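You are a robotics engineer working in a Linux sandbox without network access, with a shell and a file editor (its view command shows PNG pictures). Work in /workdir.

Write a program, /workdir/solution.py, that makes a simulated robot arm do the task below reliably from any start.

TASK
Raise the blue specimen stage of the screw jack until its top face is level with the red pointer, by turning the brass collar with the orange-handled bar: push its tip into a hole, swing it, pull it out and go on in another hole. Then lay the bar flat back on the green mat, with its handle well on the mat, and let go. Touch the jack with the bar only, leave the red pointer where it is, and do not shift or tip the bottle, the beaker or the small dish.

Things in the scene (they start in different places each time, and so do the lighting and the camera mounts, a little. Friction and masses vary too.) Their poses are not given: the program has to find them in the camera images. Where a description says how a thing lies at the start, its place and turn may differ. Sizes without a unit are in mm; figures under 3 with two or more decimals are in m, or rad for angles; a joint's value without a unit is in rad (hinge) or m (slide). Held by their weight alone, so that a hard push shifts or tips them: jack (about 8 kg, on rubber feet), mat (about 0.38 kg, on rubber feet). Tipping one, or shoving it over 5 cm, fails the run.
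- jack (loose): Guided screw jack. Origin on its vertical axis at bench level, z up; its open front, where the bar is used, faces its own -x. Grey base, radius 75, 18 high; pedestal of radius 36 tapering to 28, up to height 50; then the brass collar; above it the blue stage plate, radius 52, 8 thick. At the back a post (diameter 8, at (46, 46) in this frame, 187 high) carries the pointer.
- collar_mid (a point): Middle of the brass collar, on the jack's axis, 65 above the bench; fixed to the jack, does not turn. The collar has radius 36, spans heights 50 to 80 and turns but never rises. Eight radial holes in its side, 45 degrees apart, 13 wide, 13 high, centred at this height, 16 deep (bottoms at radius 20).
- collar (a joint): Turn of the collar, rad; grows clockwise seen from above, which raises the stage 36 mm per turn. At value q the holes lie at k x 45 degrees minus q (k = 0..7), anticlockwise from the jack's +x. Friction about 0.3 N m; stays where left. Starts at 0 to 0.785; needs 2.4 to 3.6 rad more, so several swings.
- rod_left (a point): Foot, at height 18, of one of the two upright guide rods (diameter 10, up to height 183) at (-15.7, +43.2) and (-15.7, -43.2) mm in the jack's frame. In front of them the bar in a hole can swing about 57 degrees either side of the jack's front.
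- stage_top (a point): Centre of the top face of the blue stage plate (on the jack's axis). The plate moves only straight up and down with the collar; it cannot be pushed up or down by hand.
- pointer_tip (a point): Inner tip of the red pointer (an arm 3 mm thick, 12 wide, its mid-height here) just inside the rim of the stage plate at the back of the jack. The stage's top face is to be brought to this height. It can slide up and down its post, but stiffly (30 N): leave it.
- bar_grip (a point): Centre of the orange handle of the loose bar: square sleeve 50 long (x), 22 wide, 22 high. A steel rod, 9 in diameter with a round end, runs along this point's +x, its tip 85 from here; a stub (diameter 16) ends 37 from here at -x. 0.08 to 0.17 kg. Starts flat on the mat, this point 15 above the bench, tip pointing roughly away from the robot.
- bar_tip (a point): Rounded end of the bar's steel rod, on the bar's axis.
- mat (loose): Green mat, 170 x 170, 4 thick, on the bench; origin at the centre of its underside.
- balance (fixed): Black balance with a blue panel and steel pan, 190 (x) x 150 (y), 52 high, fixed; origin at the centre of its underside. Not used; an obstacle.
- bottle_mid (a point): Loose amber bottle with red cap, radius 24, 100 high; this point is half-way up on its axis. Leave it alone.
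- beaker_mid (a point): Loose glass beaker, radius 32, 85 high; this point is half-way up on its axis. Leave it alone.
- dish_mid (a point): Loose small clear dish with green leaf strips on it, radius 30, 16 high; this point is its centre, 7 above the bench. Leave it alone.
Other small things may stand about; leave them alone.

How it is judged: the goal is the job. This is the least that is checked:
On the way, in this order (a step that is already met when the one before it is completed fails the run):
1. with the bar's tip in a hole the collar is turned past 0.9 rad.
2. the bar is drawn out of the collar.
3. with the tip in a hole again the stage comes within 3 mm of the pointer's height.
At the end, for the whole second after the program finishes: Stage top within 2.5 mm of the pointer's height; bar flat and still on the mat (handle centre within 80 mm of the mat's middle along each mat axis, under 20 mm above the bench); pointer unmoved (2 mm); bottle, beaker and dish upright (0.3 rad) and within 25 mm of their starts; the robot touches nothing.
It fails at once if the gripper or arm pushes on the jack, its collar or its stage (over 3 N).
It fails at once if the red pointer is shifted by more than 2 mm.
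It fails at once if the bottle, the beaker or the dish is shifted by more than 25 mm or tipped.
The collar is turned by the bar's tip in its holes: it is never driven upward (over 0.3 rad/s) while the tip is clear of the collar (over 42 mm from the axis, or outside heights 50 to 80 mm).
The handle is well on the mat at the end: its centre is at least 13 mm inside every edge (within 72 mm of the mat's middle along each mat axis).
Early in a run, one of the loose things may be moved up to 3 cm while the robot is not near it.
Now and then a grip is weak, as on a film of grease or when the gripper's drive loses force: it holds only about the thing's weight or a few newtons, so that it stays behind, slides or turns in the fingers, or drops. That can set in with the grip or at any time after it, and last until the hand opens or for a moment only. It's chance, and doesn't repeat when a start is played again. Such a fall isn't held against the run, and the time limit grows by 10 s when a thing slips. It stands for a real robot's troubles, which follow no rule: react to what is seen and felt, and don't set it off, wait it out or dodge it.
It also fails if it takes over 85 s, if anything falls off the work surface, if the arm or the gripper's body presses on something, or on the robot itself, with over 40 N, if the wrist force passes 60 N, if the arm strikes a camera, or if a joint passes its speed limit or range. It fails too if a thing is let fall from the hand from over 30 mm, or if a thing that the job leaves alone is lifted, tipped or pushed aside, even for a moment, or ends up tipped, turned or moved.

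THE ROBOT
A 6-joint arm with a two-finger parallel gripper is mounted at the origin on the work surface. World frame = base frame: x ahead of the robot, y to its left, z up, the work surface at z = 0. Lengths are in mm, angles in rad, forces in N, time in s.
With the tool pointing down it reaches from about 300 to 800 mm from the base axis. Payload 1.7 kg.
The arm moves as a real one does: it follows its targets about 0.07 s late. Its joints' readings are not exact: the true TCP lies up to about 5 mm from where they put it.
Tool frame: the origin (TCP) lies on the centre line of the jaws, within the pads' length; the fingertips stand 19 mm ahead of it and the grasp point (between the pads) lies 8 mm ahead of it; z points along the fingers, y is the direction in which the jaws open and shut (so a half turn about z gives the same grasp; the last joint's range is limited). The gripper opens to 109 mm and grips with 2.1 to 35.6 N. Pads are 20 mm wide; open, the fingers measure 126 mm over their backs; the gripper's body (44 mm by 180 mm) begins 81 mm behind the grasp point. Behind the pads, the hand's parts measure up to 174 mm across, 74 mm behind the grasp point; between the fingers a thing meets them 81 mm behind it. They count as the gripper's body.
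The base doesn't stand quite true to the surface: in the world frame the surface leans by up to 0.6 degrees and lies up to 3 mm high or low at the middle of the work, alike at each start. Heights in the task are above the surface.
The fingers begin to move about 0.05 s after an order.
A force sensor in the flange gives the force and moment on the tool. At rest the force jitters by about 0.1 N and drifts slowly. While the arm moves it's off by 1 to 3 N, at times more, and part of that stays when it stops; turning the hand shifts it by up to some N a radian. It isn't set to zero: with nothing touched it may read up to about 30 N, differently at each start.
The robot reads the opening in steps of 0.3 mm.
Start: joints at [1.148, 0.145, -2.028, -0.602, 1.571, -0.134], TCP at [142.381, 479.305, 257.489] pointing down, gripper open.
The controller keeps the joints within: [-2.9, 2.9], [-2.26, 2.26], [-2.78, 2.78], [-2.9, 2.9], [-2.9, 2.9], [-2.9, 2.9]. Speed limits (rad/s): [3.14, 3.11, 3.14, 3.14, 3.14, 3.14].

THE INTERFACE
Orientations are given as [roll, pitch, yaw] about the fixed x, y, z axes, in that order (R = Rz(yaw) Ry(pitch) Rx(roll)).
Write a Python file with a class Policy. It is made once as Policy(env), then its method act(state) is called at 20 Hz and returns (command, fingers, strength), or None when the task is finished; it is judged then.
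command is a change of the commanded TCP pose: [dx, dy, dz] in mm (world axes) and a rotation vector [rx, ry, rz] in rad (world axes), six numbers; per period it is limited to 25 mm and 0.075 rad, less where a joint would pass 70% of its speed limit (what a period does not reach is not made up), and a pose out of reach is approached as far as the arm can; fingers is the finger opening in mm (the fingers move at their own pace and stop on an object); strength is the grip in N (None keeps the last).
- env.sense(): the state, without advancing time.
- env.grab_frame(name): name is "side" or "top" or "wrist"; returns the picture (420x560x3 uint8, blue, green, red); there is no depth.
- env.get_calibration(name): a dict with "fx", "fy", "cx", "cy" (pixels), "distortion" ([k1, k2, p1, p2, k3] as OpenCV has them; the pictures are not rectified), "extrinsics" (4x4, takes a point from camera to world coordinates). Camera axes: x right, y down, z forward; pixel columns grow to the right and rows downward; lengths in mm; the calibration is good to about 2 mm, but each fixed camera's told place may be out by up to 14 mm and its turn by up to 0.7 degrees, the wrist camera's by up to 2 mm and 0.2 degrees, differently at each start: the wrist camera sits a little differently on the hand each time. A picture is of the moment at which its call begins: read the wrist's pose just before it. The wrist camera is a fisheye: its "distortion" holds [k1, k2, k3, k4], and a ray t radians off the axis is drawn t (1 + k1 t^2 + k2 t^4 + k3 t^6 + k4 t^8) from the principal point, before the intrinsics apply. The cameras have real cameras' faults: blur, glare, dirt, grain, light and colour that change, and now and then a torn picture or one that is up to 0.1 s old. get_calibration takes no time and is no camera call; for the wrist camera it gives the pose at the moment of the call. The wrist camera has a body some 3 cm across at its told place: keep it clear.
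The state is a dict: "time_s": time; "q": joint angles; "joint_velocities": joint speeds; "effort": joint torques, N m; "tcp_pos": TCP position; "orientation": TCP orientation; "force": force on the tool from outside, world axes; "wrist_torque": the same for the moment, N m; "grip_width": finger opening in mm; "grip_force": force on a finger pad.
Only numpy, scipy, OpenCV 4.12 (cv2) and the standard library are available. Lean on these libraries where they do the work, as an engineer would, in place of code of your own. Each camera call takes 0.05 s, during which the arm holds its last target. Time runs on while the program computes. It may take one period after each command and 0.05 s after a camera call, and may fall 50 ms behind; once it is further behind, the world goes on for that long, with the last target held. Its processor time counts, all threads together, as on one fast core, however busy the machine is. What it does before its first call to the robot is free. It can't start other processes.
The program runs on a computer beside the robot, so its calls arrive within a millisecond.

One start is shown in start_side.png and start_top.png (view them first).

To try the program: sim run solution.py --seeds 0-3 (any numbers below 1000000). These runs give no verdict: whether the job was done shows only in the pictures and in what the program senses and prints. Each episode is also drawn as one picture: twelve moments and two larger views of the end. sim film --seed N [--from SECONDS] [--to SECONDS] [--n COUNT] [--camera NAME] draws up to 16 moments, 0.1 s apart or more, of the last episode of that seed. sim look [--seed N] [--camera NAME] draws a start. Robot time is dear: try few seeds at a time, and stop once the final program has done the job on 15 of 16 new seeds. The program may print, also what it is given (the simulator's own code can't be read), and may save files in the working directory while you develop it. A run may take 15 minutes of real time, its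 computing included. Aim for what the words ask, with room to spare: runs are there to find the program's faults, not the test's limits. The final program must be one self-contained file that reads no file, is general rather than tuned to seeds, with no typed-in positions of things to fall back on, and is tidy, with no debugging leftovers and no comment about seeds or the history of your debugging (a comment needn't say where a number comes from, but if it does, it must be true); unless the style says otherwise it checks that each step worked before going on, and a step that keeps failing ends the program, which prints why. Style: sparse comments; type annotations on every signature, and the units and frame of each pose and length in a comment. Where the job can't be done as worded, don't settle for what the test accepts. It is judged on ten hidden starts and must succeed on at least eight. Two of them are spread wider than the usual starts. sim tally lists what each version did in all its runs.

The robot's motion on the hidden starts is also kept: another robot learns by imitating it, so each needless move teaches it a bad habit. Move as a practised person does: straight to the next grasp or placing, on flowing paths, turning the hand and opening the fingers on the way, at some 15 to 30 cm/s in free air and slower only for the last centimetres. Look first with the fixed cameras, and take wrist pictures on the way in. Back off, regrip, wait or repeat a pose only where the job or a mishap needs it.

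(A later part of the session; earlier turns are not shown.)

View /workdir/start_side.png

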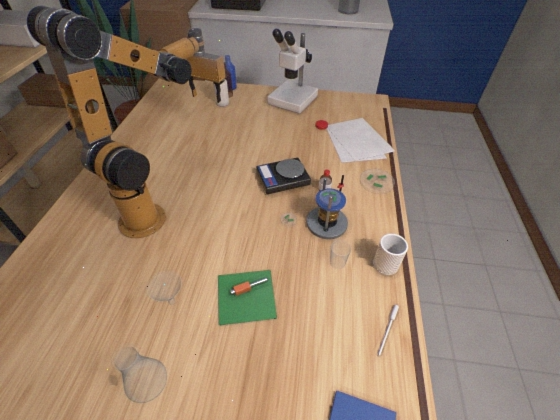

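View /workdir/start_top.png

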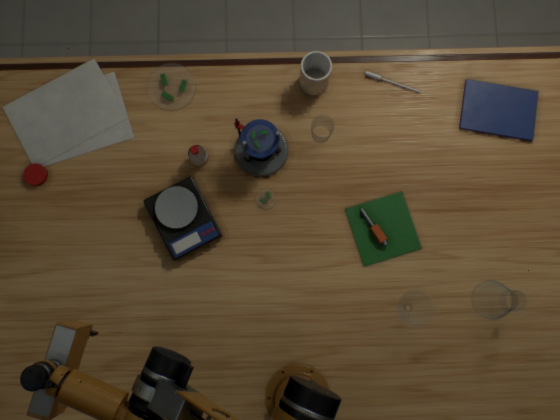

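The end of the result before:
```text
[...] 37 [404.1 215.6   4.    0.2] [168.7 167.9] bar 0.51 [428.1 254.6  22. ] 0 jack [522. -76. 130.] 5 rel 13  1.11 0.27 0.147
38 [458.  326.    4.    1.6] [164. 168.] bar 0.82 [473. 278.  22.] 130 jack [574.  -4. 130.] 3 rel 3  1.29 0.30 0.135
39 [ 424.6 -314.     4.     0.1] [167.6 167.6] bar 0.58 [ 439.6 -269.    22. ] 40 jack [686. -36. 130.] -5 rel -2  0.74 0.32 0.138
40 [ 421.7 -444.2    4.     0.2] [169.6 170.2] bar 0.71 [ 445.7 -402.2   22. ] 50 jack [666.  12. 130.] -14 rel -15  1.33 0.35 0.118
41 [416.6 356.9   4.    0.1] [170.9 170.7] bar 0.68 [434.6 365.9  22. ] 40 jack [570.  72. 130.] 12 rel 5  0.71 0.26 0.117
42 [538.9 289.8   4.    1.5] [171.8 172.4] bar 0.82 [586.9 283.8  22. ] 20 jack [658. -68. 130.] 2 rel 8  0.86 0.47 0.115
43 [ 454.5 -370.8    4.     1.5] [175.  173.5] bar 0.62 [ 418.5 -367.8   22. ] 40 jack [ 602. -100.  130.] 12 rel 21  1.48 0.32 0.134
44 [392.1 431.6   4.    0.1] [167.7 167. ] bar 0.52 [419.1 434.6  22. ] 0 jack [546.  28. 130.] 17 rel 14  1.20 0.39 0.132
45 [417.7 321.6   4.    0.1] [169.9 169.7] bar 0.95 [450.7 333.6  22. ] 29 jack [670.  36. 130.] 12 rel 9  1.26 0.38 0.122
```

```bash
cd /workdir; cat > dev/p2b.py <<'E'
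import pickle,time
np.set_printoptions(precision=2,suppress=True)
def wrist_joint(p):
    z=hand_rotation(p[3],p[4]).apply([0,0,1.]); j5=p[:3]-(205.4+8)*z
    q1=np.arctan2(j5[1],j5[0])-np.arcsin(66.8/np.hypot(*j5[:2]))
    u=np.cross(z,heading(q1+np.pi/2)); u/=np.linalg.norm(u)
    j4=j5-203.8*u
    return j4@heading(q1),j4[2]
def reachable(p):
    r,z=wrist_joint(p); return r>125 and 145<np.hypot(r,z-270.7)<635
SC=np.array([1,1,1,220,220.])
class Policy:
    def __init__(s,env):
        s.env=env; s.g=None; s.log=[]; s.im=[]; s.w=108; s.f=35; s.v=np.zeros(5); s.tag=''
    def act(s,st):
        s.st=st
        if s.g is None:
            s.cp=st['tcp_pos'].copy(); s.cr=Rotation.from_euler('xyz',st['orientation']); s.g=s.run()
            s.p=np.r_[s.cp+s.cr.apply([0,0,8]),st['orientation'][2],0]
        s.log.append(dict(st,cmd=s.p.copy(),tag=s.tag))
        if next(s.g,0)==0:
            pickle.dump((s.log,s.im),open('data/p2_%d.pkl'%time.time(),'wb')); return None
        r=hand_rotation(*s.p[3:]); p=s.p[:3]-r.apply([0,0,8])
        c=np.r_[p-s.cp,(r*s.cr.inv()).as_rotvec()]; s.cp,s.cr=p,r
        return c,s.w,s.f
    def mv(s,goal,v=250,blend=0,every=0):
        goal=np.array(goal,float); assert reachable(goal),(goal,wrist_joint(goal)); n=0
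        while True:
            d=(goal-s.p)*SC; L=np.linalg.norm(d)
            if L<max(blend,0.05): break
            want=d/L*min(v,np.sqrt(2*500*L) if not blend else v,L/0.05)
            dv=want-s.v; s.v=s.v+dv*min(1,45/(np.linalg.norm(dv)+1e-9)) if L>3 else want
            s.p=s.p+s.v*0.05/SC; n+=1
            yield
            if every and n%every==0: s.snap()
        if not blend: s.v*=0
    def wait(s,n):
        for i in range(n): yield
    def snap(s,n='wrist'):
        st=s.env.sense(); c=s.env.get_calibration(n); im=s.env.grab_frame(n)
        s.im.append((n,s.tag,st,c,im)); return Shot(im,c,n=='wrist')
    def run(s):
        sh=s.snap('top'); s.snap('side')
        m,wh=find_mat(sh,np.array([450,0,4.]),600,4); _,b,a=find_bar(sh,m[:3]+[0,0,18],120,3); j,jy,_,_=find_jack(sh,np.array([550,0,130.]),360,4)
        a=wrap(a,np.pi); th=np.radians(15); print(m,b,a,j,jy)
        s.tag='tobar'
        if b[1]<0: yield from s.mv([430,0,260,(a+1.28)/2*.5,th],blend=100,every=8)
        yield from s.mv(np.r_[b[:2]-30*heading(a)[:2],130,a,th],every=8); yield from s.wait(4)
        s.tag='above'; sh=s.snap(); 
        for i in range(2):
            g,uv=sh.plan(np.r_[b[:2],20],70,1); ch=sh.sample(sh.red,uv); k=ch>(np.percentile(ch,97)+np.median(ch))/2
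            n,lab,stt,_=cv2.connectedComponentsWithStats(k.astype(np.uint8)); P=g[lab==1+np.argmax(stt[1:,4])][:,:2]
            b=P.mean(0); e=np.linalg.eigh(np.cov(P.T))[1][:,1]; a=wrap(np.arctan2(e[1],e[0]),np.pi)
        print(b,a); gp=b+8*heading(a)[:2]; s.w=60
        yield from s.mv(np.r_[gp-8*heading(a)[:2],60,a,th]); yield from s.wait(4); s.snap()
        yield from s.mv(np.r_[gp,30,a,th]); yield from s.wait(4); f0=s.st['force']; s.tag='down'
        while s.st['force'][2]-f0[2]<3 and s.p[2]>5: s.p[2]-=.5; yield
        print('touch',s.p,s.st['tcp_pos']); s.p[2]+=3.5; yield from s.wait(4); s.snap(); s.tag='close'; s.w=0; yield from s.wait(20); s.snap()
        print(s.st['grip_width'],s.st['grip_force']); s.tag='lift'
        yield from s.mv(s.p+[0,0,150,0,0]); yield from s.wait(4); s.snap()
        side=np.sign(b[1]-j[1]); s.tag='look'
        for ang,rad,z,t in [(-side*65,175,180,40),(-side*35,150,170,30),(0,140,170,25),(45,150,150,30),(45,135,105,20),(45,125,65,15),(0,125,65,15),(-45,125,65,15)]:
            y=jy+np.radians(ang); p=np.r_[j[:2]-(rad+10)*heading(y)[:2],z,y,np.radians(t)]
            while not reachable(p): p[4]-=.02
            print(p,wrist_joint(p))
            yield from s.mv(p,every=0); yield from s.wait(4); s.snap()
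        s.snap('top');s.snap('side')
E
cat dev/base.py dev/p2b.py > dev/p2.py; sim run dev/p2.py --seeds 14; sim run dev/p2.py --seeds 22; ls data
```

```text
seed 14: ran (21.25 s)
  peaks (forces smoothed over 0.04 s; joint_speed as a share of its limit): {'wrist_N': 5.83, 'joint_speed': 0.54}
  printed:
    [ 473.76 -283.06    4.      0.05] [ 512.76 -259.06   22.  ] 1.2217304763960306 [682. -60. 130.] 0.22689280275926293
    [ 509.59 -270.89] 1.1360403275385607
    touch [ 512.96 -263.63    9.5     1.14    0.26] [ 512.45 -264.98   18.84]
    21.896 4.044327288866043
    [ 643.54 -240.96  180.      1.36    0.7 ] (np.float64(524.9720849817837), np.float64(410.9114243328696))
    [ 574.94 -178.9   170.      0.84    0.52] (np.float64(358.79084765653636), np.float64(338.3383436851816))
    [535.84 -93.74 170.     0.23   0.44] (np.float64(266.84319398983143), np.float64(291.145641628181))
    [ 597.21 -195.69  150.      1.01    0.52] (np.float64(404.3257359057468), np.float64(339.2458467572722))
    [ 605.16 -182.97  105.      1.01    0.35] (np.float64(409.73875717964927), np.float64(302.4121397373928))
    [ 610.46 -174.49   65.      1.01    0.26] (np.float64(414.56545963382104), np.float64(266.38338357116083))
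    [550.46 -90.37  65.     0.23   0.26] (np.float64(303.9897647040689), np.float64(226.09280601273994))
    [567.51  11.54  65.    -0.56   0.26] (np.float64(319.5439899594939), np.float64(224.68401340266087))
seed 14 drawn, picture: /workdir/pics/film_4_14.png
1 run
seed 22: ran (22.3 s)
  peaks (forces smoothed over 0.04 s; joint_speed as a share of its limit): {'wrist_N': 6.94, 'joint_speed': 0.47}
  printed:
    [418.65 273.28   4.     0.03] [439.65 273.28  22.  ] -0.3490658503988655 [650.  -4. 130.] 0.10471975511965981
    [508.17 275.24] 1.563333079589324
    touch [508.23 283.24  12.5    1.56   0.26] [508.54 281.61  21.94]
    0.322 0.0
    [554.72 154.58 180.    -1.03   0.7 ] (np.float64(349.07009769547057), np.float64(318.2072764106455))
    [510.06  73.57 170.    -0.51   0.52] (np.float64(244.97766113709199), np.float64(269.3852282139852))
    [500.82 -19.68 170.     0.1    0.44] (np.float64(220.16030741179628), np.float64(281.34444119250463))
    [ 549.31 -128.34  150.      0.89    0.52] (np.float64(319.0207154563385), np.float64(318.3891823117247))
    [ 558.75 -116.69  105.      0.89    0.35] (np.float64(334.1076648486572), np.float64(288.6140993635179))
    [ 565.04 -108.91   65.      0.89    0.26] (np.float64(344.2913476073119), np.float64(256.05749267255914))
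    [515.74 -18.11  65.     0.1    0.26] (np.float64(259.1271024439238), np.float64(220.615327468054))
    [545.09  80.96  65.    -0.68   0.26] (np.float64(310.79386406253815), np.float64(232.8897934873373))
seed 22 drawn, picture: /workdir/pics/film_5_22.png
1 run
p2_1799215935.pkl
p2_1799215970.pkl
start_1799215199298.pkl
start_1799215199715.pkl
```

```bash
cd /workdir; cat > dev/show.py <<'E'
import pickle,sys,cv2,numpy as np
log,im=pickle.load(open(sys.argv[1],'rb'))[:2]
I=[]
for k,(n,tag,st,c,i) in enumerate(im):
    if n!='wrist': continue
    i=i.copy(); cv2.putText(i,f'{k} {tag} {st["time_s"]:.1f}',(5,410),0,.7,(255,255,255),2); I.append(i)
I=I[-int(sys.argv[3]):] if len(sys.argv)>3 else I
while len(I)%4: I.append(I[0]*0)
cv2.imwrite(sys.argv[2],np.vstack([np.hstack(I[i:i+4]) for i in range(0,len(I),4)]))
E
python3 dev/show.py data/p2_1799215935.pkl m.png 16; python3 dev/show.py data/p2_1799215970.pkl z.png 16
python3 -c "
import pickle,numpy as np
np.set_printoptions(precision=2,suppress=True)
log,im=pickle.load(open('data/p2_1799215935.pkl','rb'))
for l in log:
  if l['tag'] in('down','close','lift'): print(l['tag'],round(l['time_s'],2),l['cmd'][:3],l['tcp_pos'],l['force'],l['wrist_torque'],l['grip_width'],round(l['grip_force'],1))
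"
```

View /workdir/m.png

View /workdir/z.png

```text
down 6.2 [ 512.96 -263.63   29.5 ] [ 511.85 -264.59   37.21] [ 5.    4.09 -1.72] [-0.17  0.05 -0.09] 59.892 0.0
down 6.25 [ 512.96 -263.63   29.  ] [ 511.9  -264.63   37.26] [ 5.1   4.   -2.21] [-0.18  0.07 -0.09] 59.892 0.0
down 6.3 [ 512.96 -263.63   28.5 ] [ 512.18 -264.86   37.59] [ 4.24  3.79 -1.9 ] [-0.16  0.07 -0.09] 59.892 0.0
down 6.35 [ 512.96 -263.63   28.  ] [ 512.4  -265.04   37.84] [ 4.24  4.21 -1.59] [-0.16  0.07 -0.08] 59.892 0.0
down 6.4 [ 512.96 -263.63   27.5 ] [ 512.6  -265.2    38.07] [ 4.67  3.9  -2.02] [-0.16  0.06 -0.09] 59.892 0.0
down 6.45 [ 512.96 -263.63   27.  ] [ 512.72 -265.3    38.02] [ 4.72  4.35 -2.14] [-0.16  0.05 -0.08] 59.892 0.0
down 6.5 [ 512.96 -263.63   26.5 ] [ 512.68 -265.26   37.48] [ 4.79  3.55 -2.03] [-0.16  0.05 -0.09] 59.892 0.0
down 6.55 [ 512.96 -263.63   26.  ] [ 512.52 -265.13   36.61] [ 5.1   3.98 -2.04] [-0.16  0.06 -0.09] 59.892 0.0
down 6.6 [ 512.96 -263.63   25.5 ] [ 512.32 -264.97   35.64] [ 4.16  3.61 -2.09] [-0.16  0.05 -0.09] 59.892 0.0
down 6.65 [ 512.96 -263.63   25.  ] [ 512.15 -264.83   34.7 ] [ 5.23  4.29 -1.62] [-0.16  0.07 -0.1 ] 59.892 0.0
down 6.7 [ 512.96 -263.63   24.5 ] [ 512.   -264.71   33.86] [ 5.07  4.65 -1.46] [-0.16  0.06 -0.1 ] 59.892 0.0
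down 6.75 [ 512.96 -263.63   24.  ] [ 511.89 -264.63   33.13] [ 4.57  4.9  -2.06] [-0.17  0.06 -0.1 ] 59.892 0.0
down 6.8 [ 512.96 -263.63   23.5 ] [ 511.81 -264.55   32.48] [ 5.01  3.93 -2.32] [-0.16  0.06 -0.08] 59.892 0.0
down 6.85 [ 512.96 -263.63   23.  ] [ 511.73 -264.49   31.86] [ 4.7   3.95 -2.64] [-0.16  0.05 -0.09] 59.892 0.0
down 6.9 [ 512.96 -263.63   22.5 ] [ 511.67 -264.44   31.28] [ 4.27  4.16 -2.36] [-0.16  0.05 -0.09] 59.892 0.0
down 6.95 [ 512.96 -263.63   22.  ] [ 511.65 -264.35   30.73] [ 4.15  4.21 -2.49] [-0.16  0.06 -0.09] 59.892 0.0
down 7.0 [ 512.96 -263.63   21.5 ] [ 511.59 -264.3    30.17] [ 4.21  4.21 -1.7 ] [-0.17  0.07 -0.09] 59.892 0.0
down 7.05 [ 512.96 -263.63   21.  ] [ 511.53 -264.25   29.61] [ 4.09  3.7  -2.32] [-0.16  0.05 -0.07] 59.892 0.0
down 7.1 [ 512.96 -263.63   20.5 ] [ 511.51 -264.24   29.08] [ 4.5   4.05 -2.14] [-0.16  0.05 -0.08] 59.892 0.0
down 7.15 [ 512.96 -263.63   20.  ] [ 511.7  -264.39   28.72] [ 4.72  3.53 -1.97] [-0.17  0.06 -0.08] 59.892 0.0
down 7.2 [ 512.96 -263.63   19.5 ] [ 511.91 -264.57   28.38] [ 4.76  3.5  -2.12] [-0.16  0.05 -0.07] 59.892 0.0
down 7.25 [ 512.96 -263.63   19.  ] [ 512.06 -264.68   28.  ] [ 4.98  3.72 -1.87] [-0.16  0.05 -0.08] 59.892 0.0
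down 7.3 [ 512.96 -263.63   18.5 ] [ 512.13 -264.75   27.57] [ 4.76  3.65 -1.94] [-0.16  0.06 -0.08] 59.892 0.0
down 7.35 [ 512.96 -263.63   18.  ] [ 512.18 -264.79   27.1 ] [ 4.57  3.82 -1.49] [-0.16  0.06 -0.08] 59.892 0.0
down 7.4 [ 512.96 -263.63   17.5 ] [ 512.23 -264.82   26.63] [ 4.65  3.72 -1.85] [-0.17  0.06 -0.08] 59.892 0.0
down 7.45 [ 512.96 -263.63   17.  ] [ 512.25 -264.85   26.15] [ 4.07  3.86 -2.21] [-0.17  0.05 -0.08] 59.892 0.0
down 7.5 [ 512.96 -263.63   16.5 ] [ 512.27 -264.86   25.66] [ 4.56  3.53 -1.69] [-0.17  0.05 -0.08] 59.892 0.0
down 7.55 [ 512.96 -263.63   16.  ] [ 512.3  -264.88   25.18] [ 4.42  3.98 -1.95] [-0.17  0.05 -0.09] 59.892 0.0
down 7.6 [ 512.96 -263.63   15.5 ] [ 512.32 -264.89   24.69] [ 4.22  4.22 -2.23] [-0.17  0.06 -0.09] 59.892 0.0
down 7.65 [ 512.96 -263.63   15.  ] [ 512.32 -264.9    24.19] [ 4.32  4.3  -2.42] [-0.18  0.05 -0.08] 59.892 0.0
down 7.7 [ 512.96 -263.63   14.5 ] [ 512.34 -264.91   23.71] [ 4.76  3.72 -2.34] [-0.16  0.04 -0.08] 59.892 0.0
down 7.75 [ 512.96 -263.63   14.  ] [ 512.34 -264.91   23.2 ] [ 4.82  4.27 -2.44] [-0.17  0.05 -0.09] 59.892 0.0
down 7.8 [ 512.96 -263.63   13.5 ] [ 512.34 -264.92   22.71] [ 4.09  3.83 -2.03] [-0.16  0.05 -0.08] 59.892 0.0
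down 7.85 [ 512.96 -263.63   13.  ] [ 512.35 -264.92   22.22] [ 4.44  3.66 -1.8 ] [-0.16  0.05 -0.08] 59.892 0.0
down 7.9 [ 512.96 -263.63   12.5 ] [ 512.36 -264.92   21.72] [ 4.7   3.76 -1.69] [-0.17  0.06 -0.08] 59.892 0.0
down 7.95 [ 512.96 -263.63   12.  ] [ 512.36 -264.93   21.22] [ 4.84  4.02 -1.91] [-0.17  0.07 -0.08] 59.892 0.0
down 8.0 [ 512.96 -263.63   11.5 ] [ 512.36 -264.93   20.73] [ 5.04  4.43 -2.06] [-0.16  0.06 -0.09] 59.892 0.0
down 8.05 [ 512.96 -263.63   11.  ] [ 512.36 -264.93   20.23] [ 5.23  4.21 -2.29] [-0.17  0.06 -0.1 ] 59.892 0.0
down 8.1 [ 512.96 -263.63   10.5 ] [ 512.37 -264.94   19.73] [ 5.02  4.11 -1.96] [-0.18  0.07 -0.08] 59.892 0.0
down 8.15 [ 512.96 -263.63   10.  ] [ 512.36 -264.93   19.23] [ 5.02  4.25 -1.75] [-0.17  0.07 -0.1 ] 59.892 0.0
down 8.2 [ 512.96 -263.63    9.5 ] [ 512.45 -264.98   18.84] [3.85 5.5  1.72] [ 0.17  0.36 -0.04] 59.892 1.8
down 8.25 [ 512.96 -263.63   13.  ] [ 512.51 -265.03   18.67] [2.33 5.65 4.06] [0.47 0.65 0.03] 59.892 3.1
down 8.3 [ 512.96 -263.63   13.  ] [ 512.58 -265.1    18.96] [ 3.43  5.14 -0.81] [ 0.08  0.31 -0.04] 59.892 0.6
down 8.35 [ 512.96 -263.63   13.  ] [ 512.87 -265.34   19.76] [ 4.1   4.7  -1.44] [-0.16  0.08 -0.09] 59.892 0.0
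down 8.4 [ 512.96 -263.63   13.  ] [ 513.06 -265.5    20.32] [ 4.52  4.09 -1.33] [-0.16  0.06 -0.09] 59.892 0.0
close 8.5 [ 512.96 -263.63   13.  ] [ 512.78 -265.28   20.47] [ 4.39  4.32 -1.68] [-0.17  0.08 -0.1 ] 59.892 0.0
close 8.55 [ 512.96 -263.63   13.  ] [ 512.77 -265.27   20.7 ] [ 4.91  4.22 -2.34] [-0.17  0.07 -0.08] 56.672 0.0
close 8.6 [ 512.96 -263.63   13.  ] [ 512.79 -265.29   20.97] [ 4.36  4.21 -1.78] [-0.16  0.07 -0.09] 50.232000000000006 0.0
close 8.65 [ 512.96 -263.63   13.  ] [ 512.84 -265.31   21.24] [ 4.28  4.24 -2.03] [-0.17  0.06 -0.09] 43.148 0.0
close 8.7 [ 512.96 -263.63   13.  ] [ 512.87 -265.35   21.48] [ 4.68  4.33 -1.62] [-0.17  0.07 -0.09] 35.42 0.0
close 8.75 [ 512.96 -263.63   13.  ] [ 512.89 -265.36   21.65] [ 4.5   4.38 -1.91] [-0.17  0.06 -0.09] 27.692 0.0
close 8.8 [ 512.96 -263.63   13.  ] [ 512.89 -265.37   21.75] [ 4.78  4.13 -2.66] [-0.25  0.08 -0.1 ] 21.896 34.7
close 8.85 [ 512.96 -263.63   13.  ] [ 512.84 -265.34   21.75] [ 4.58  4.23 -2.72] [-0.23  0.04 -0.1 ] 21.896 34.7
close 8.9 [ 512.96 -263.63   13.  ] [ 512.82 -265.32   21.75] [ 4.27  3.89 -2.42] [-0.22  0.06 -0.11] 21.896 34.7
close 8.95 [ 512.96 -263.63   13.  ] [ 512.8  -265.3    21.75] [ 4.76  4.67 -3.05] [-0.23  0.05 -0.09] 21.896 34.7
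close 9.0 [ 512.96 -263.63   13.  ] [ 512.82 -265.32   21.79] [ 4.55  3.95 -2.83] [-0.23  0.07 -0.1 ] 21.896 19.7
close 9.05 [ 512.96 -263.63   13.  ] [ 512.84 -265.32   21.84] [ 3.94  4.57 -2.82] [-0.15  0.13 -0.09] 21.896 5.2
close 9.1 [ 512.96 -263.63   13.  ] [ 512.85 -265.33   21.89] [ 3.9   4.61 -2.22] [-0.15  0.13 -0.08] 21.896 4.2
close 9.15 [ 512.96 -263.63   13.  ] [ 512.86 -265.35   21.93] [ 4.12  4.17 -2.62] [-0.14  0.13 -0.08] 21.896 4.1
close 9.2 [ 512.96 -263.63   13.  ] [ 512.87 -265.35   21.97] [ 4.3   4.54 -2.35] [-0.14  0.14 -0.08] 21.896 4.0
close 9.25 [ 512.96 -263.63   13.  ] [ 512.88 -265.36   21.98] [ 4.36  4.55 -2.57] [-0.14  0.14 -0.07] 21.896 4.0
close 9.3 [ 512.96 -263.63   13.  ] [ 512.87 -265.36   21.98] [ 4.13  4.1  -2.23] [-0.14  0.14 -0.08] 21.896 4.0
close 9.35 [ 512.96 -263.63   13.  ] [ 512.88 -265.36   21.98] [ 4.05  4.61 -2.67] [-0.15  0.14 -0.08] 21.896 4.0
close 9.4 [ 512.96 -263.63   13.  ] [ 512.88 -265.36   21.99] [ 3.94  4.4  -2.52] [-0.14  0.14 -0.07] 21.896 4.0
close 9.45 [ 512.96 -263.63   13.  ] [ 512.86 -265.34   21.98] [ 4.82  4.02 -2.11] [-0.21  0.01 -0.11] 21.896 4.0
lift 9.55 [ 512.96 -263.63   15.25] [ 512.7  -265.22   21.95] [ 5.15  3.49 -2.07] [-0.24 -0.   -0.12] 21.896 4.0
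lift 9.6 [ 512.96 -263.63   19.75] [ 512.1  -264.73   22.38] [ 4.22  4.27 -2.83] [-0.22  0.03 -0.11] 21.896 4.0
lift 9.65 [ 512.96 -263.63   26.5 ] [ 511.43 -264.18   24.7 ] [ 4.97  3.92 -3.53] [-0.22  0.03 -0.1 ] 21.896 4.0
lift 9.7 [ 512.96 -263.63   35.5 ] [ 511.08 -263.89   29.87] [ 5.09  3.92 -3.7 ] [-0.22  0.02 -0.09] 21.896 4.0
lift 9.75 [ 512.96 -263.63   46.75] [ 511.05 -263.87   37.86] [ 4.59  4.21 -4.16] [-0.2   0.05 -0.09] 21.574 3.9
lift 9.8 [ 512.96 -263.63   59.25] [ 511.16 -263.96   48.32] [ 5.01  4.07 -3.22] [-0.18  0.05 -0.09] 9.338000000000001 0.0
lift 9.85 [ 512.96 -263.63   71.75] [ 511.43 -264.17   60.8 ] [ 5.82  3.94 -4.32] [-0.18  0.04 -0.09] 3.22 0.0
lift 9.9 [ 512.96 -263.63   84.25] [ 511.37 -264.12   73.97] [ 3.61  4.08 -3.81] [-0.18  0.01 -0.09] 0.9660000000000001 0.0
lift 9.95 [ 512.96 -263.63   96.75] [ 510.71 -263.59   86.64] [ 4.55  3.45 -3.83] [-0.16  0.07 -0.08] 0.322 0.0
lift 10.0 [ 512.96 -263.63  109.25] [ 510.15 -263.13   99.04] [ 4.97  3.68 -2.65] [-0.16  0.07 -0.09] 0.322 0.0
lift 10.05 [ 512.96 -263.63  120.84] [ 510.07 -263.07  111.57] [ 5.22  3.57 -3.46] [-0.16  0.06 -0.09] 0.322 0.0
lift 10.1 [ 512.96 -263.63  131.11] [ 510.28 -263.22  123.87] [ 5.98  3.51 -1.96] [-0.15  0.06 -0.09] 0.322 0.0
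lift 10.15 [ 512.96 -263.63  140.04] [ 510.54 -263.45  135.28] [ 5.12  3.62 -2.03] [-0.16  0.03 -0.09] 0.322 0.0
lift 10.2 [ 512.96 -263.63  147.61] [ 510.73 -263.59  145.26] [ 4.42  5.32 -3.32] [-0.15  0.05 -0.08] 0.322 0.0
lift 10.25 [ 512.96 -263.63  153.82] [ 510.8  -263.65  153.61] [ 4.35  4.33 -1.6 ] [-0.16  0.04 -0.09] 0.322 0.0
lift 10.3 [ 512.96 -263.63  158.61] [ 510.8  -263.65  160.38] [ 4.97  4.56 -2.59] [-0.16  0.04 -0.09] 0.322 0.0
lift 10.35 [ 512.96 -263.63  161.92] [ 510.79 -263.65  165.67] [ 4.47  3.55 -2.55] [-0.15  0.04 -0.07] 0.322 0.0
lift 10.4 [ 512.96 -263.63  163.  ] [ 510.92 -263.75  169.55] [ 4.33  3.51 -1.69] [-0.15  0.05 -0.08] 0.322 0.0
lift 10.45 [ 512.96 -263.63  163.  ] [ 511.29 -264.05  171.81] [ 4.43  4.09 -2.06] [-0.16  0.04 -0.08] 0.322 0.0
lift 10.5 [ 512.96 -263.63  163.  ] [ 511.5  -264.24  172.23] [ 4.79  4.09 -2.86] [-0.18  0.05 -0.09] 0.322 0.0
lift 10.55 [ 512.96 -263.63  163.  ] [ 511.52 -264.25  172.27] [ 4.74  3.96 -2.19] [-0.16  0.06 -0.08] 0.322 0.0
lift 10.6 [ 512.96 -263.63  163.  ] [ 511.62 -264.32  172.39] [ 4.78  3.7  -2.3 ] [-0.17  0.05 -0.08] 0.322 0.0
```

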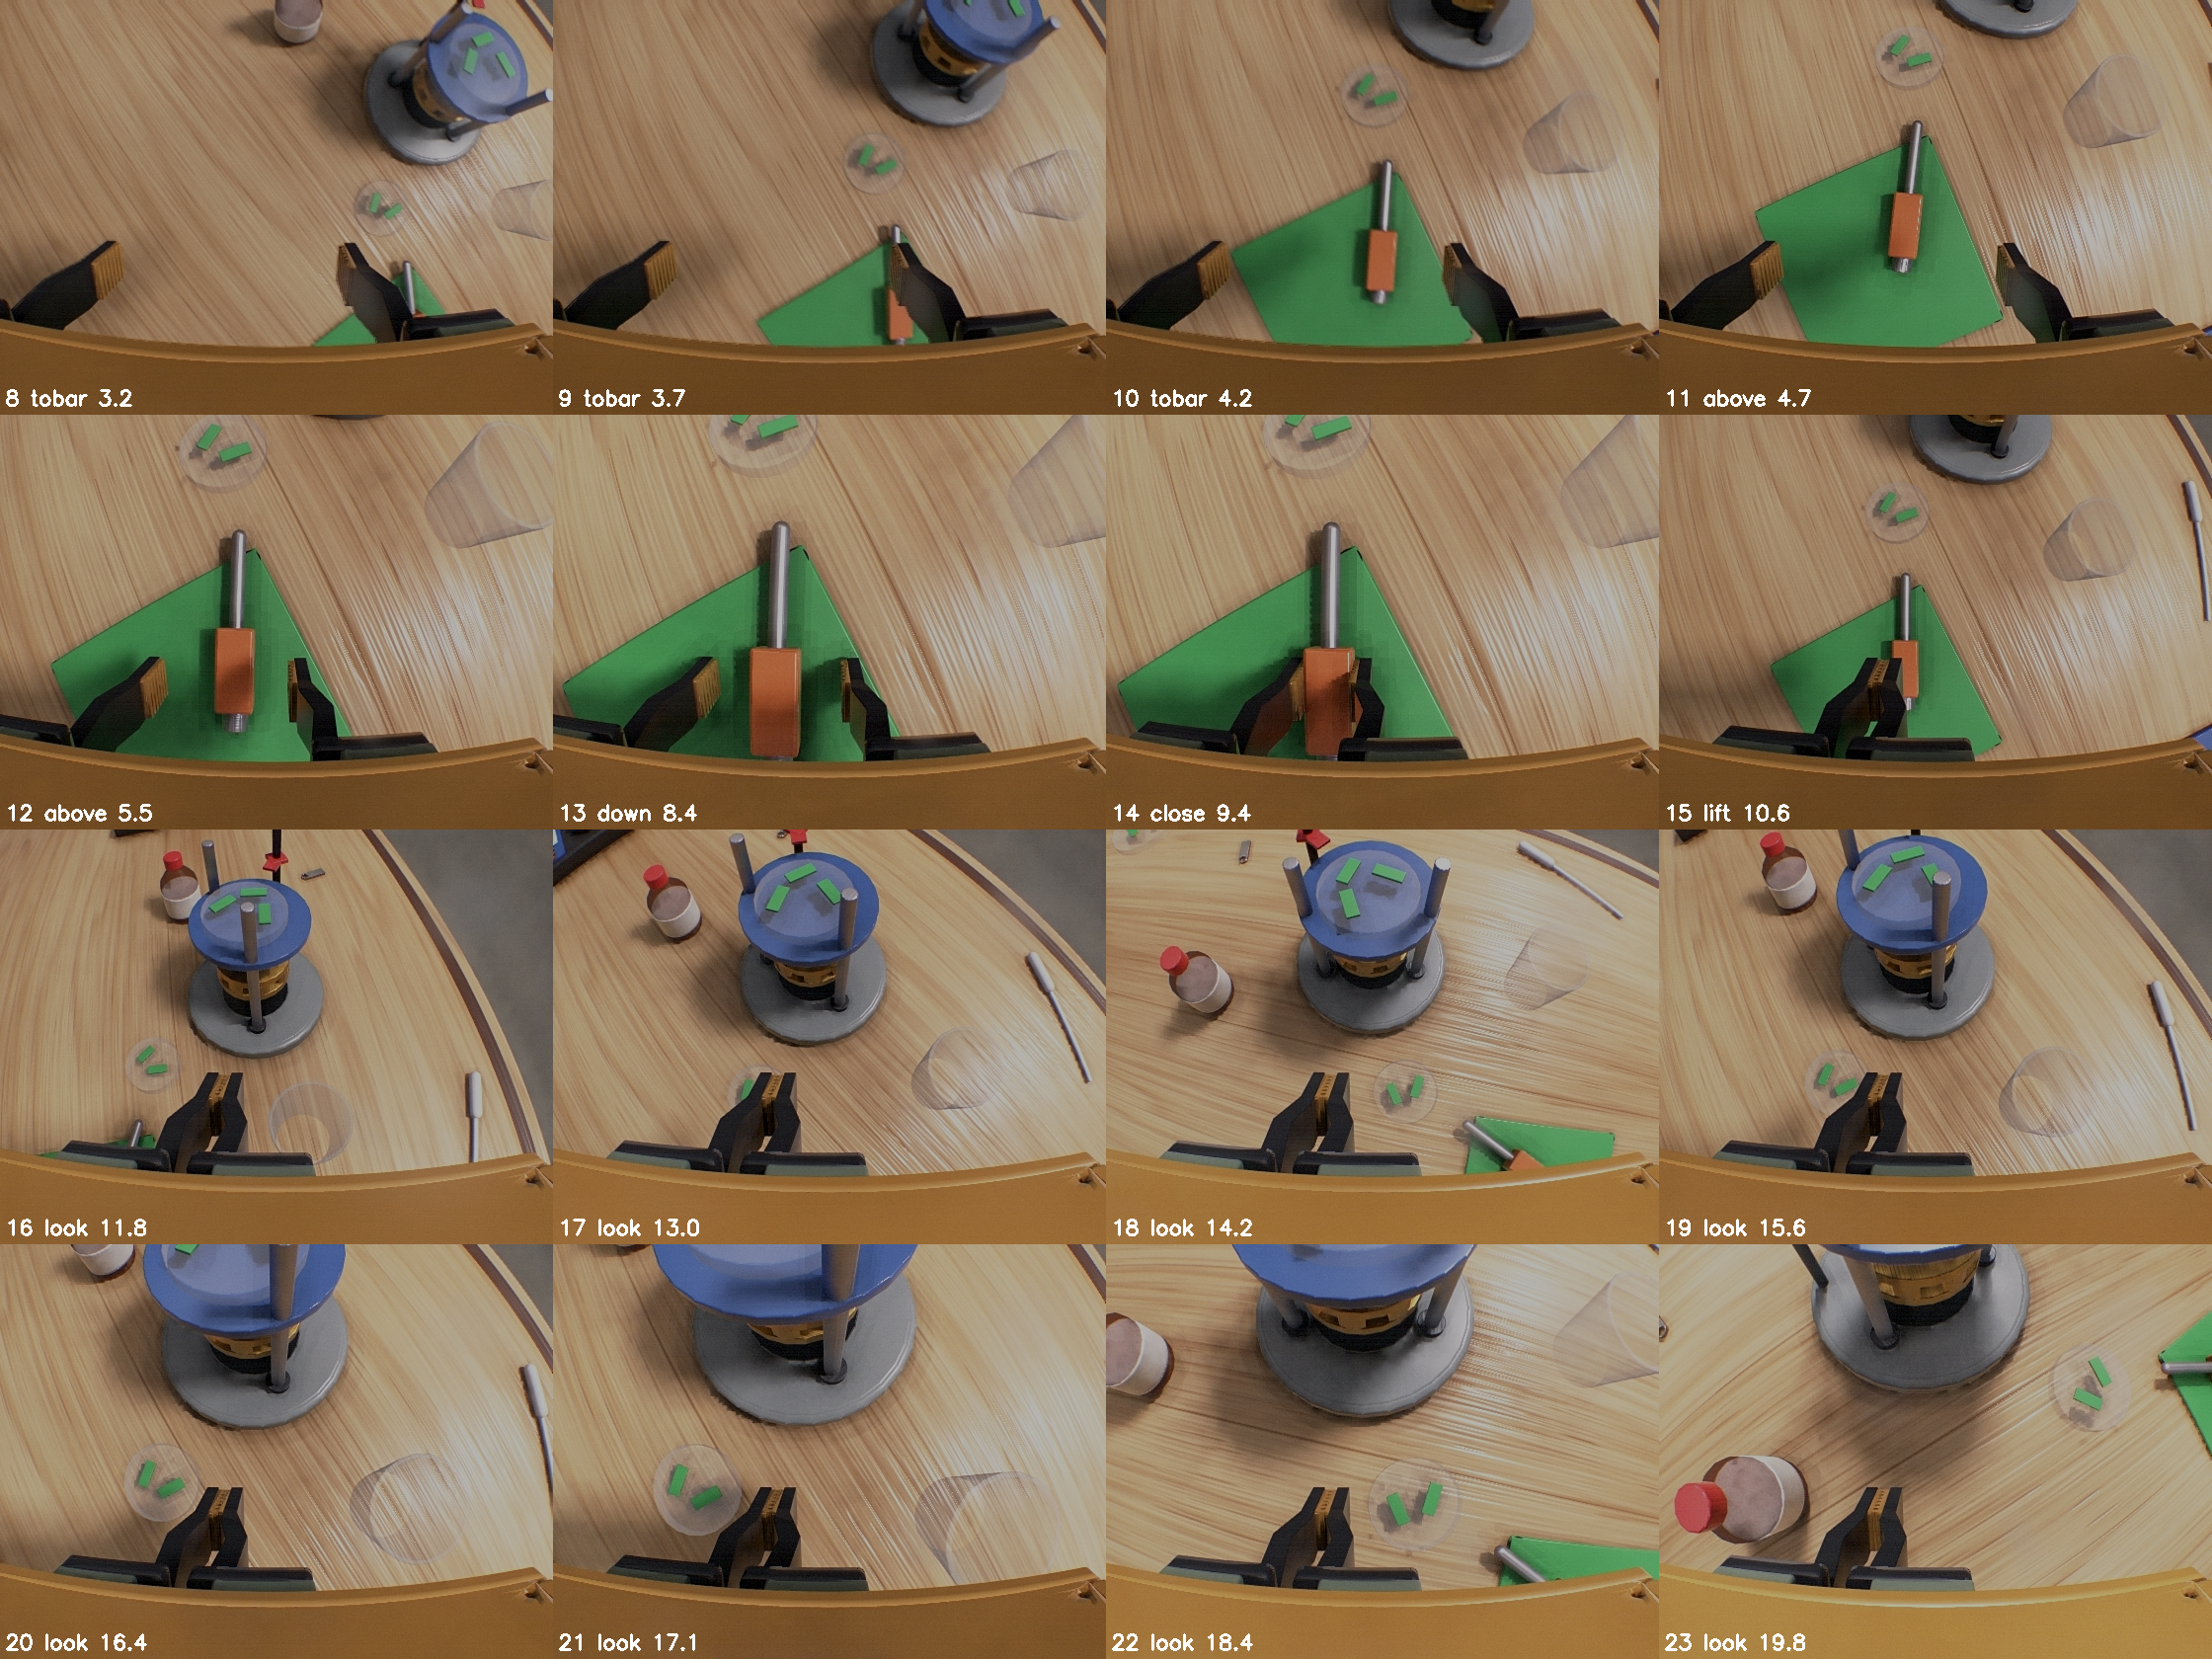

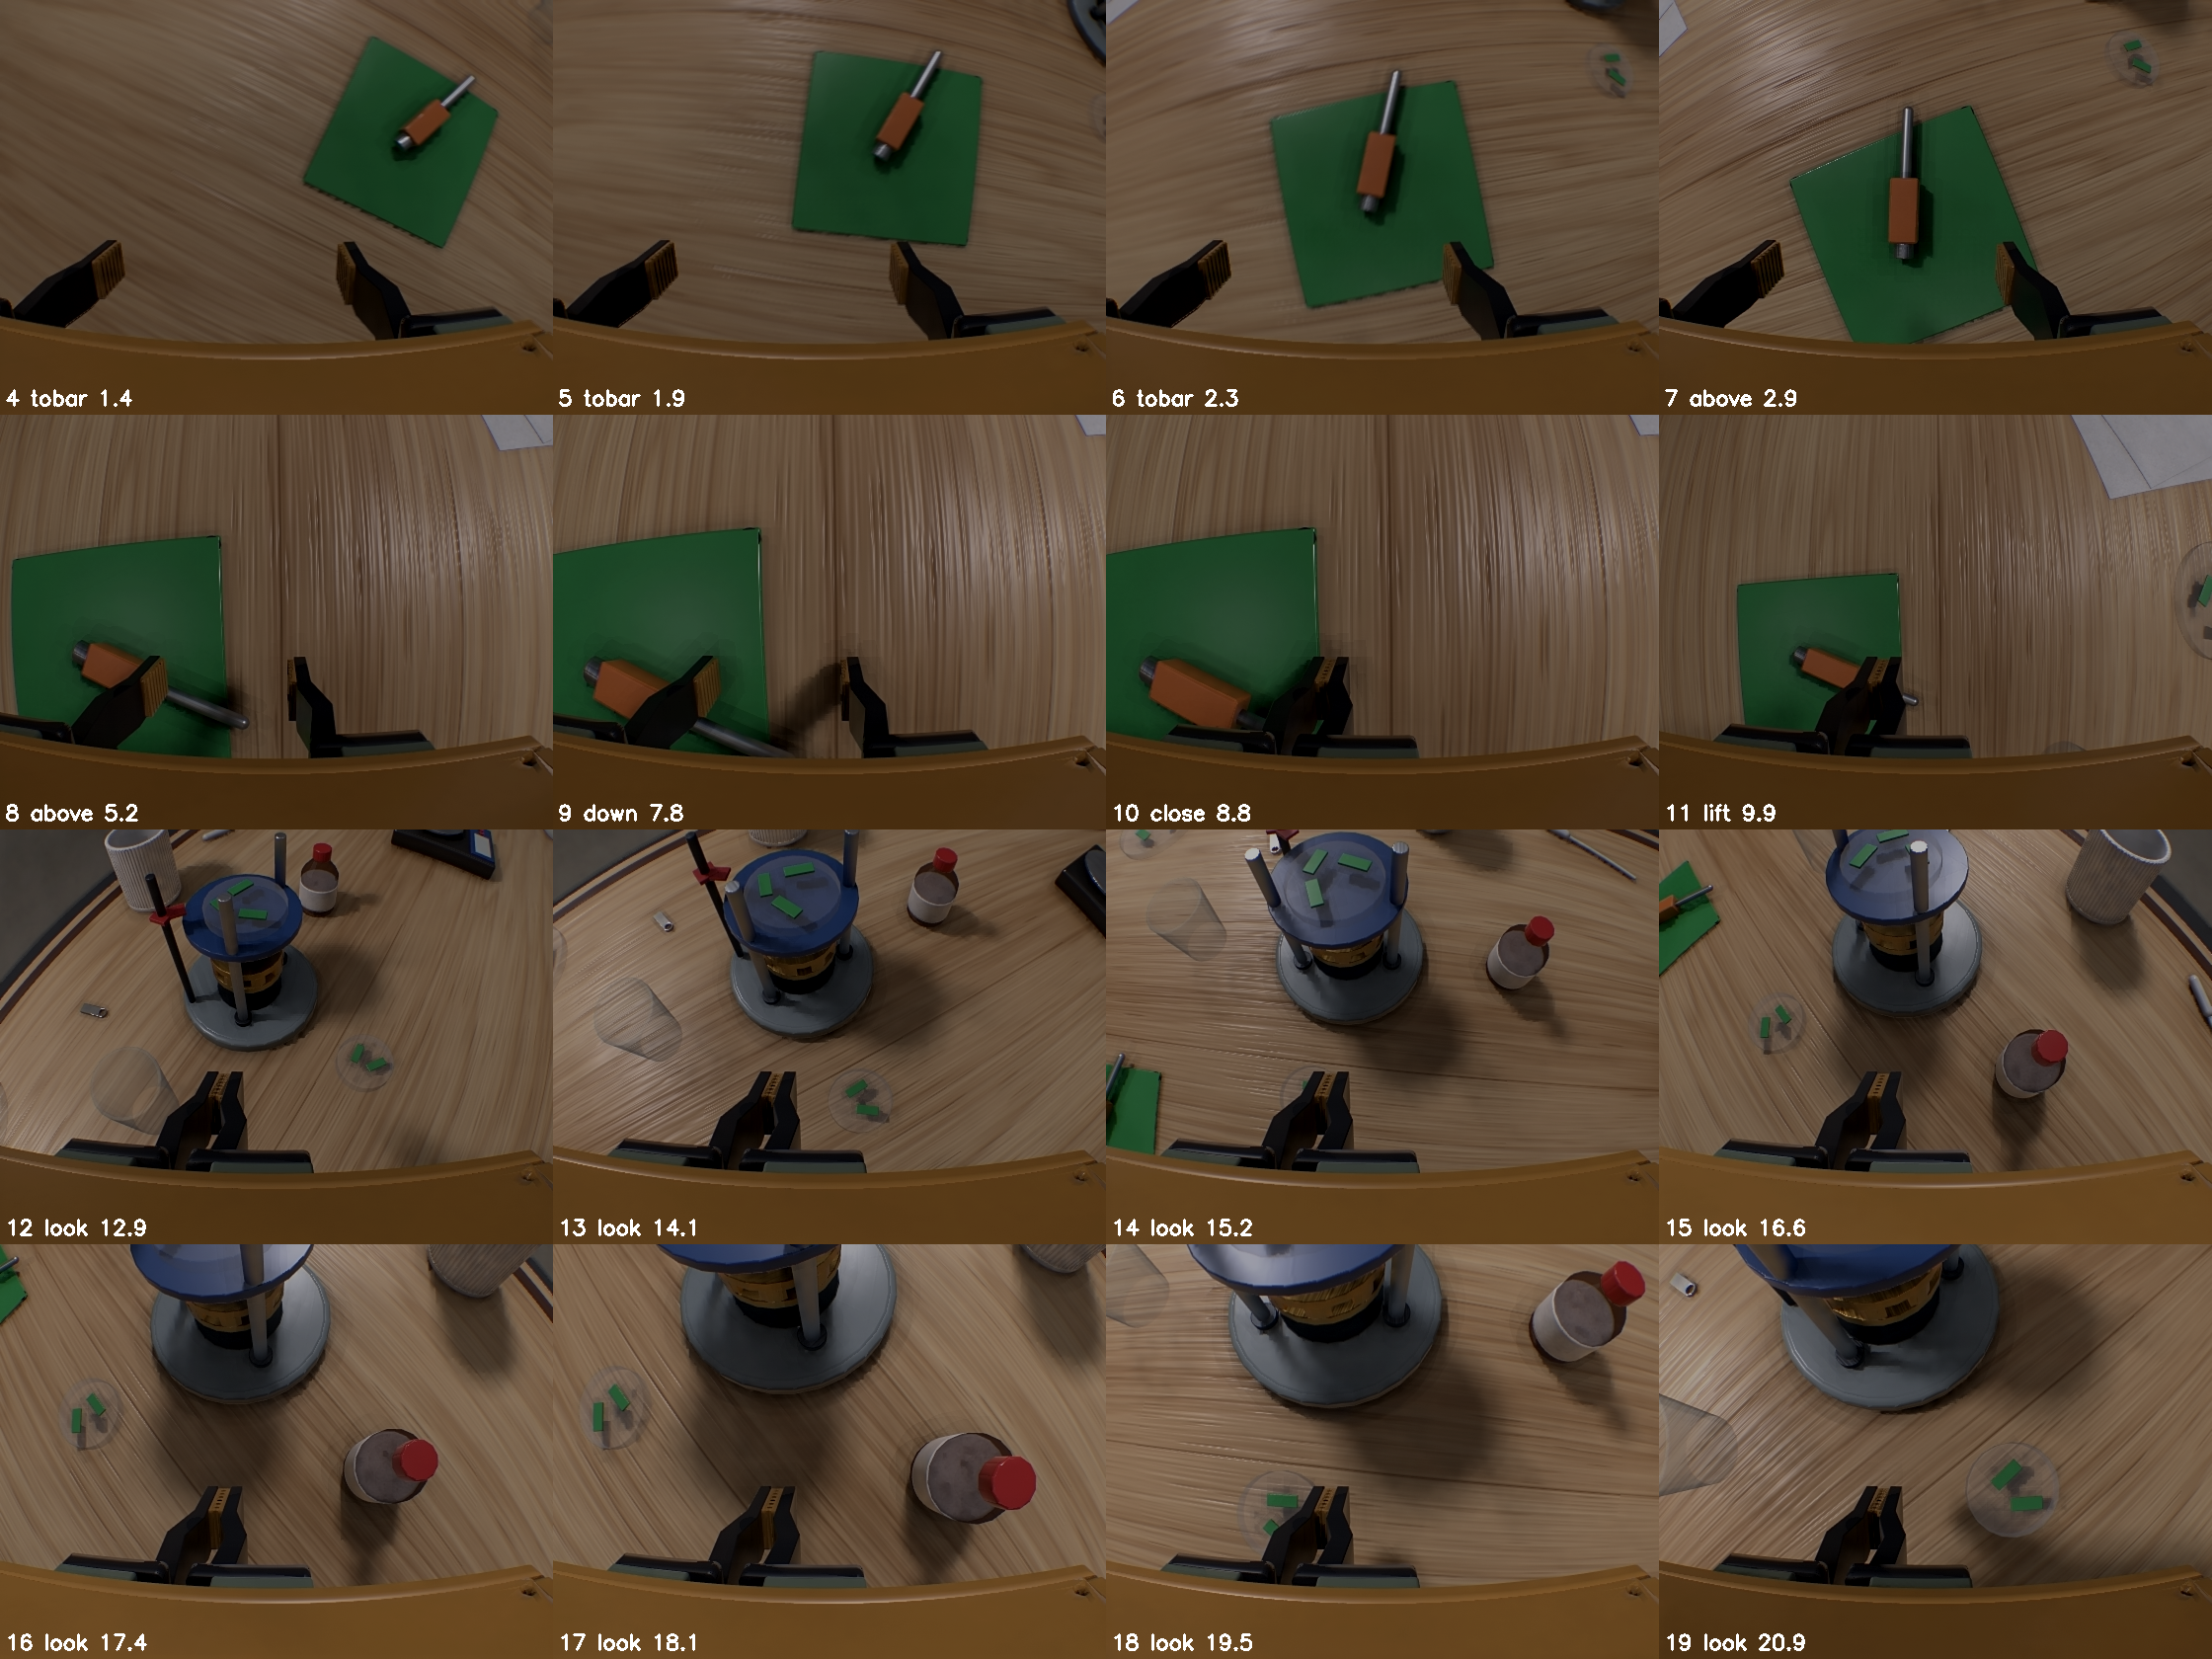

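```bash
cd /workdir; python3 -c "
import pickle,cv2,numpy as np
a=pickle.load(open('data/p2_1799215935.pkl','rb'))[1];b=pickle.load(open('data/p2_1799215970.pkl','rb'))[1]
def c(i,x,y,g=1): return cv2.resize(cv2.convertScaleAbs(i[4][y:y+160,x:x+170],alpha=g),None,fx=4,fy=4,interpolation=cv2.INTER_CUBIC)
cv2.imwrite('m.png',np.vstack([np.hstack([c(a[16],170,10,1.4),c(a[18],160,0,1.4),c(a[22],180,0,1.4)]),np.hstack([c(b[12],140,30,2),c(b[13],130,10,2),c(b[18],160,0,2)])]))"
```

View /workdir/m.png

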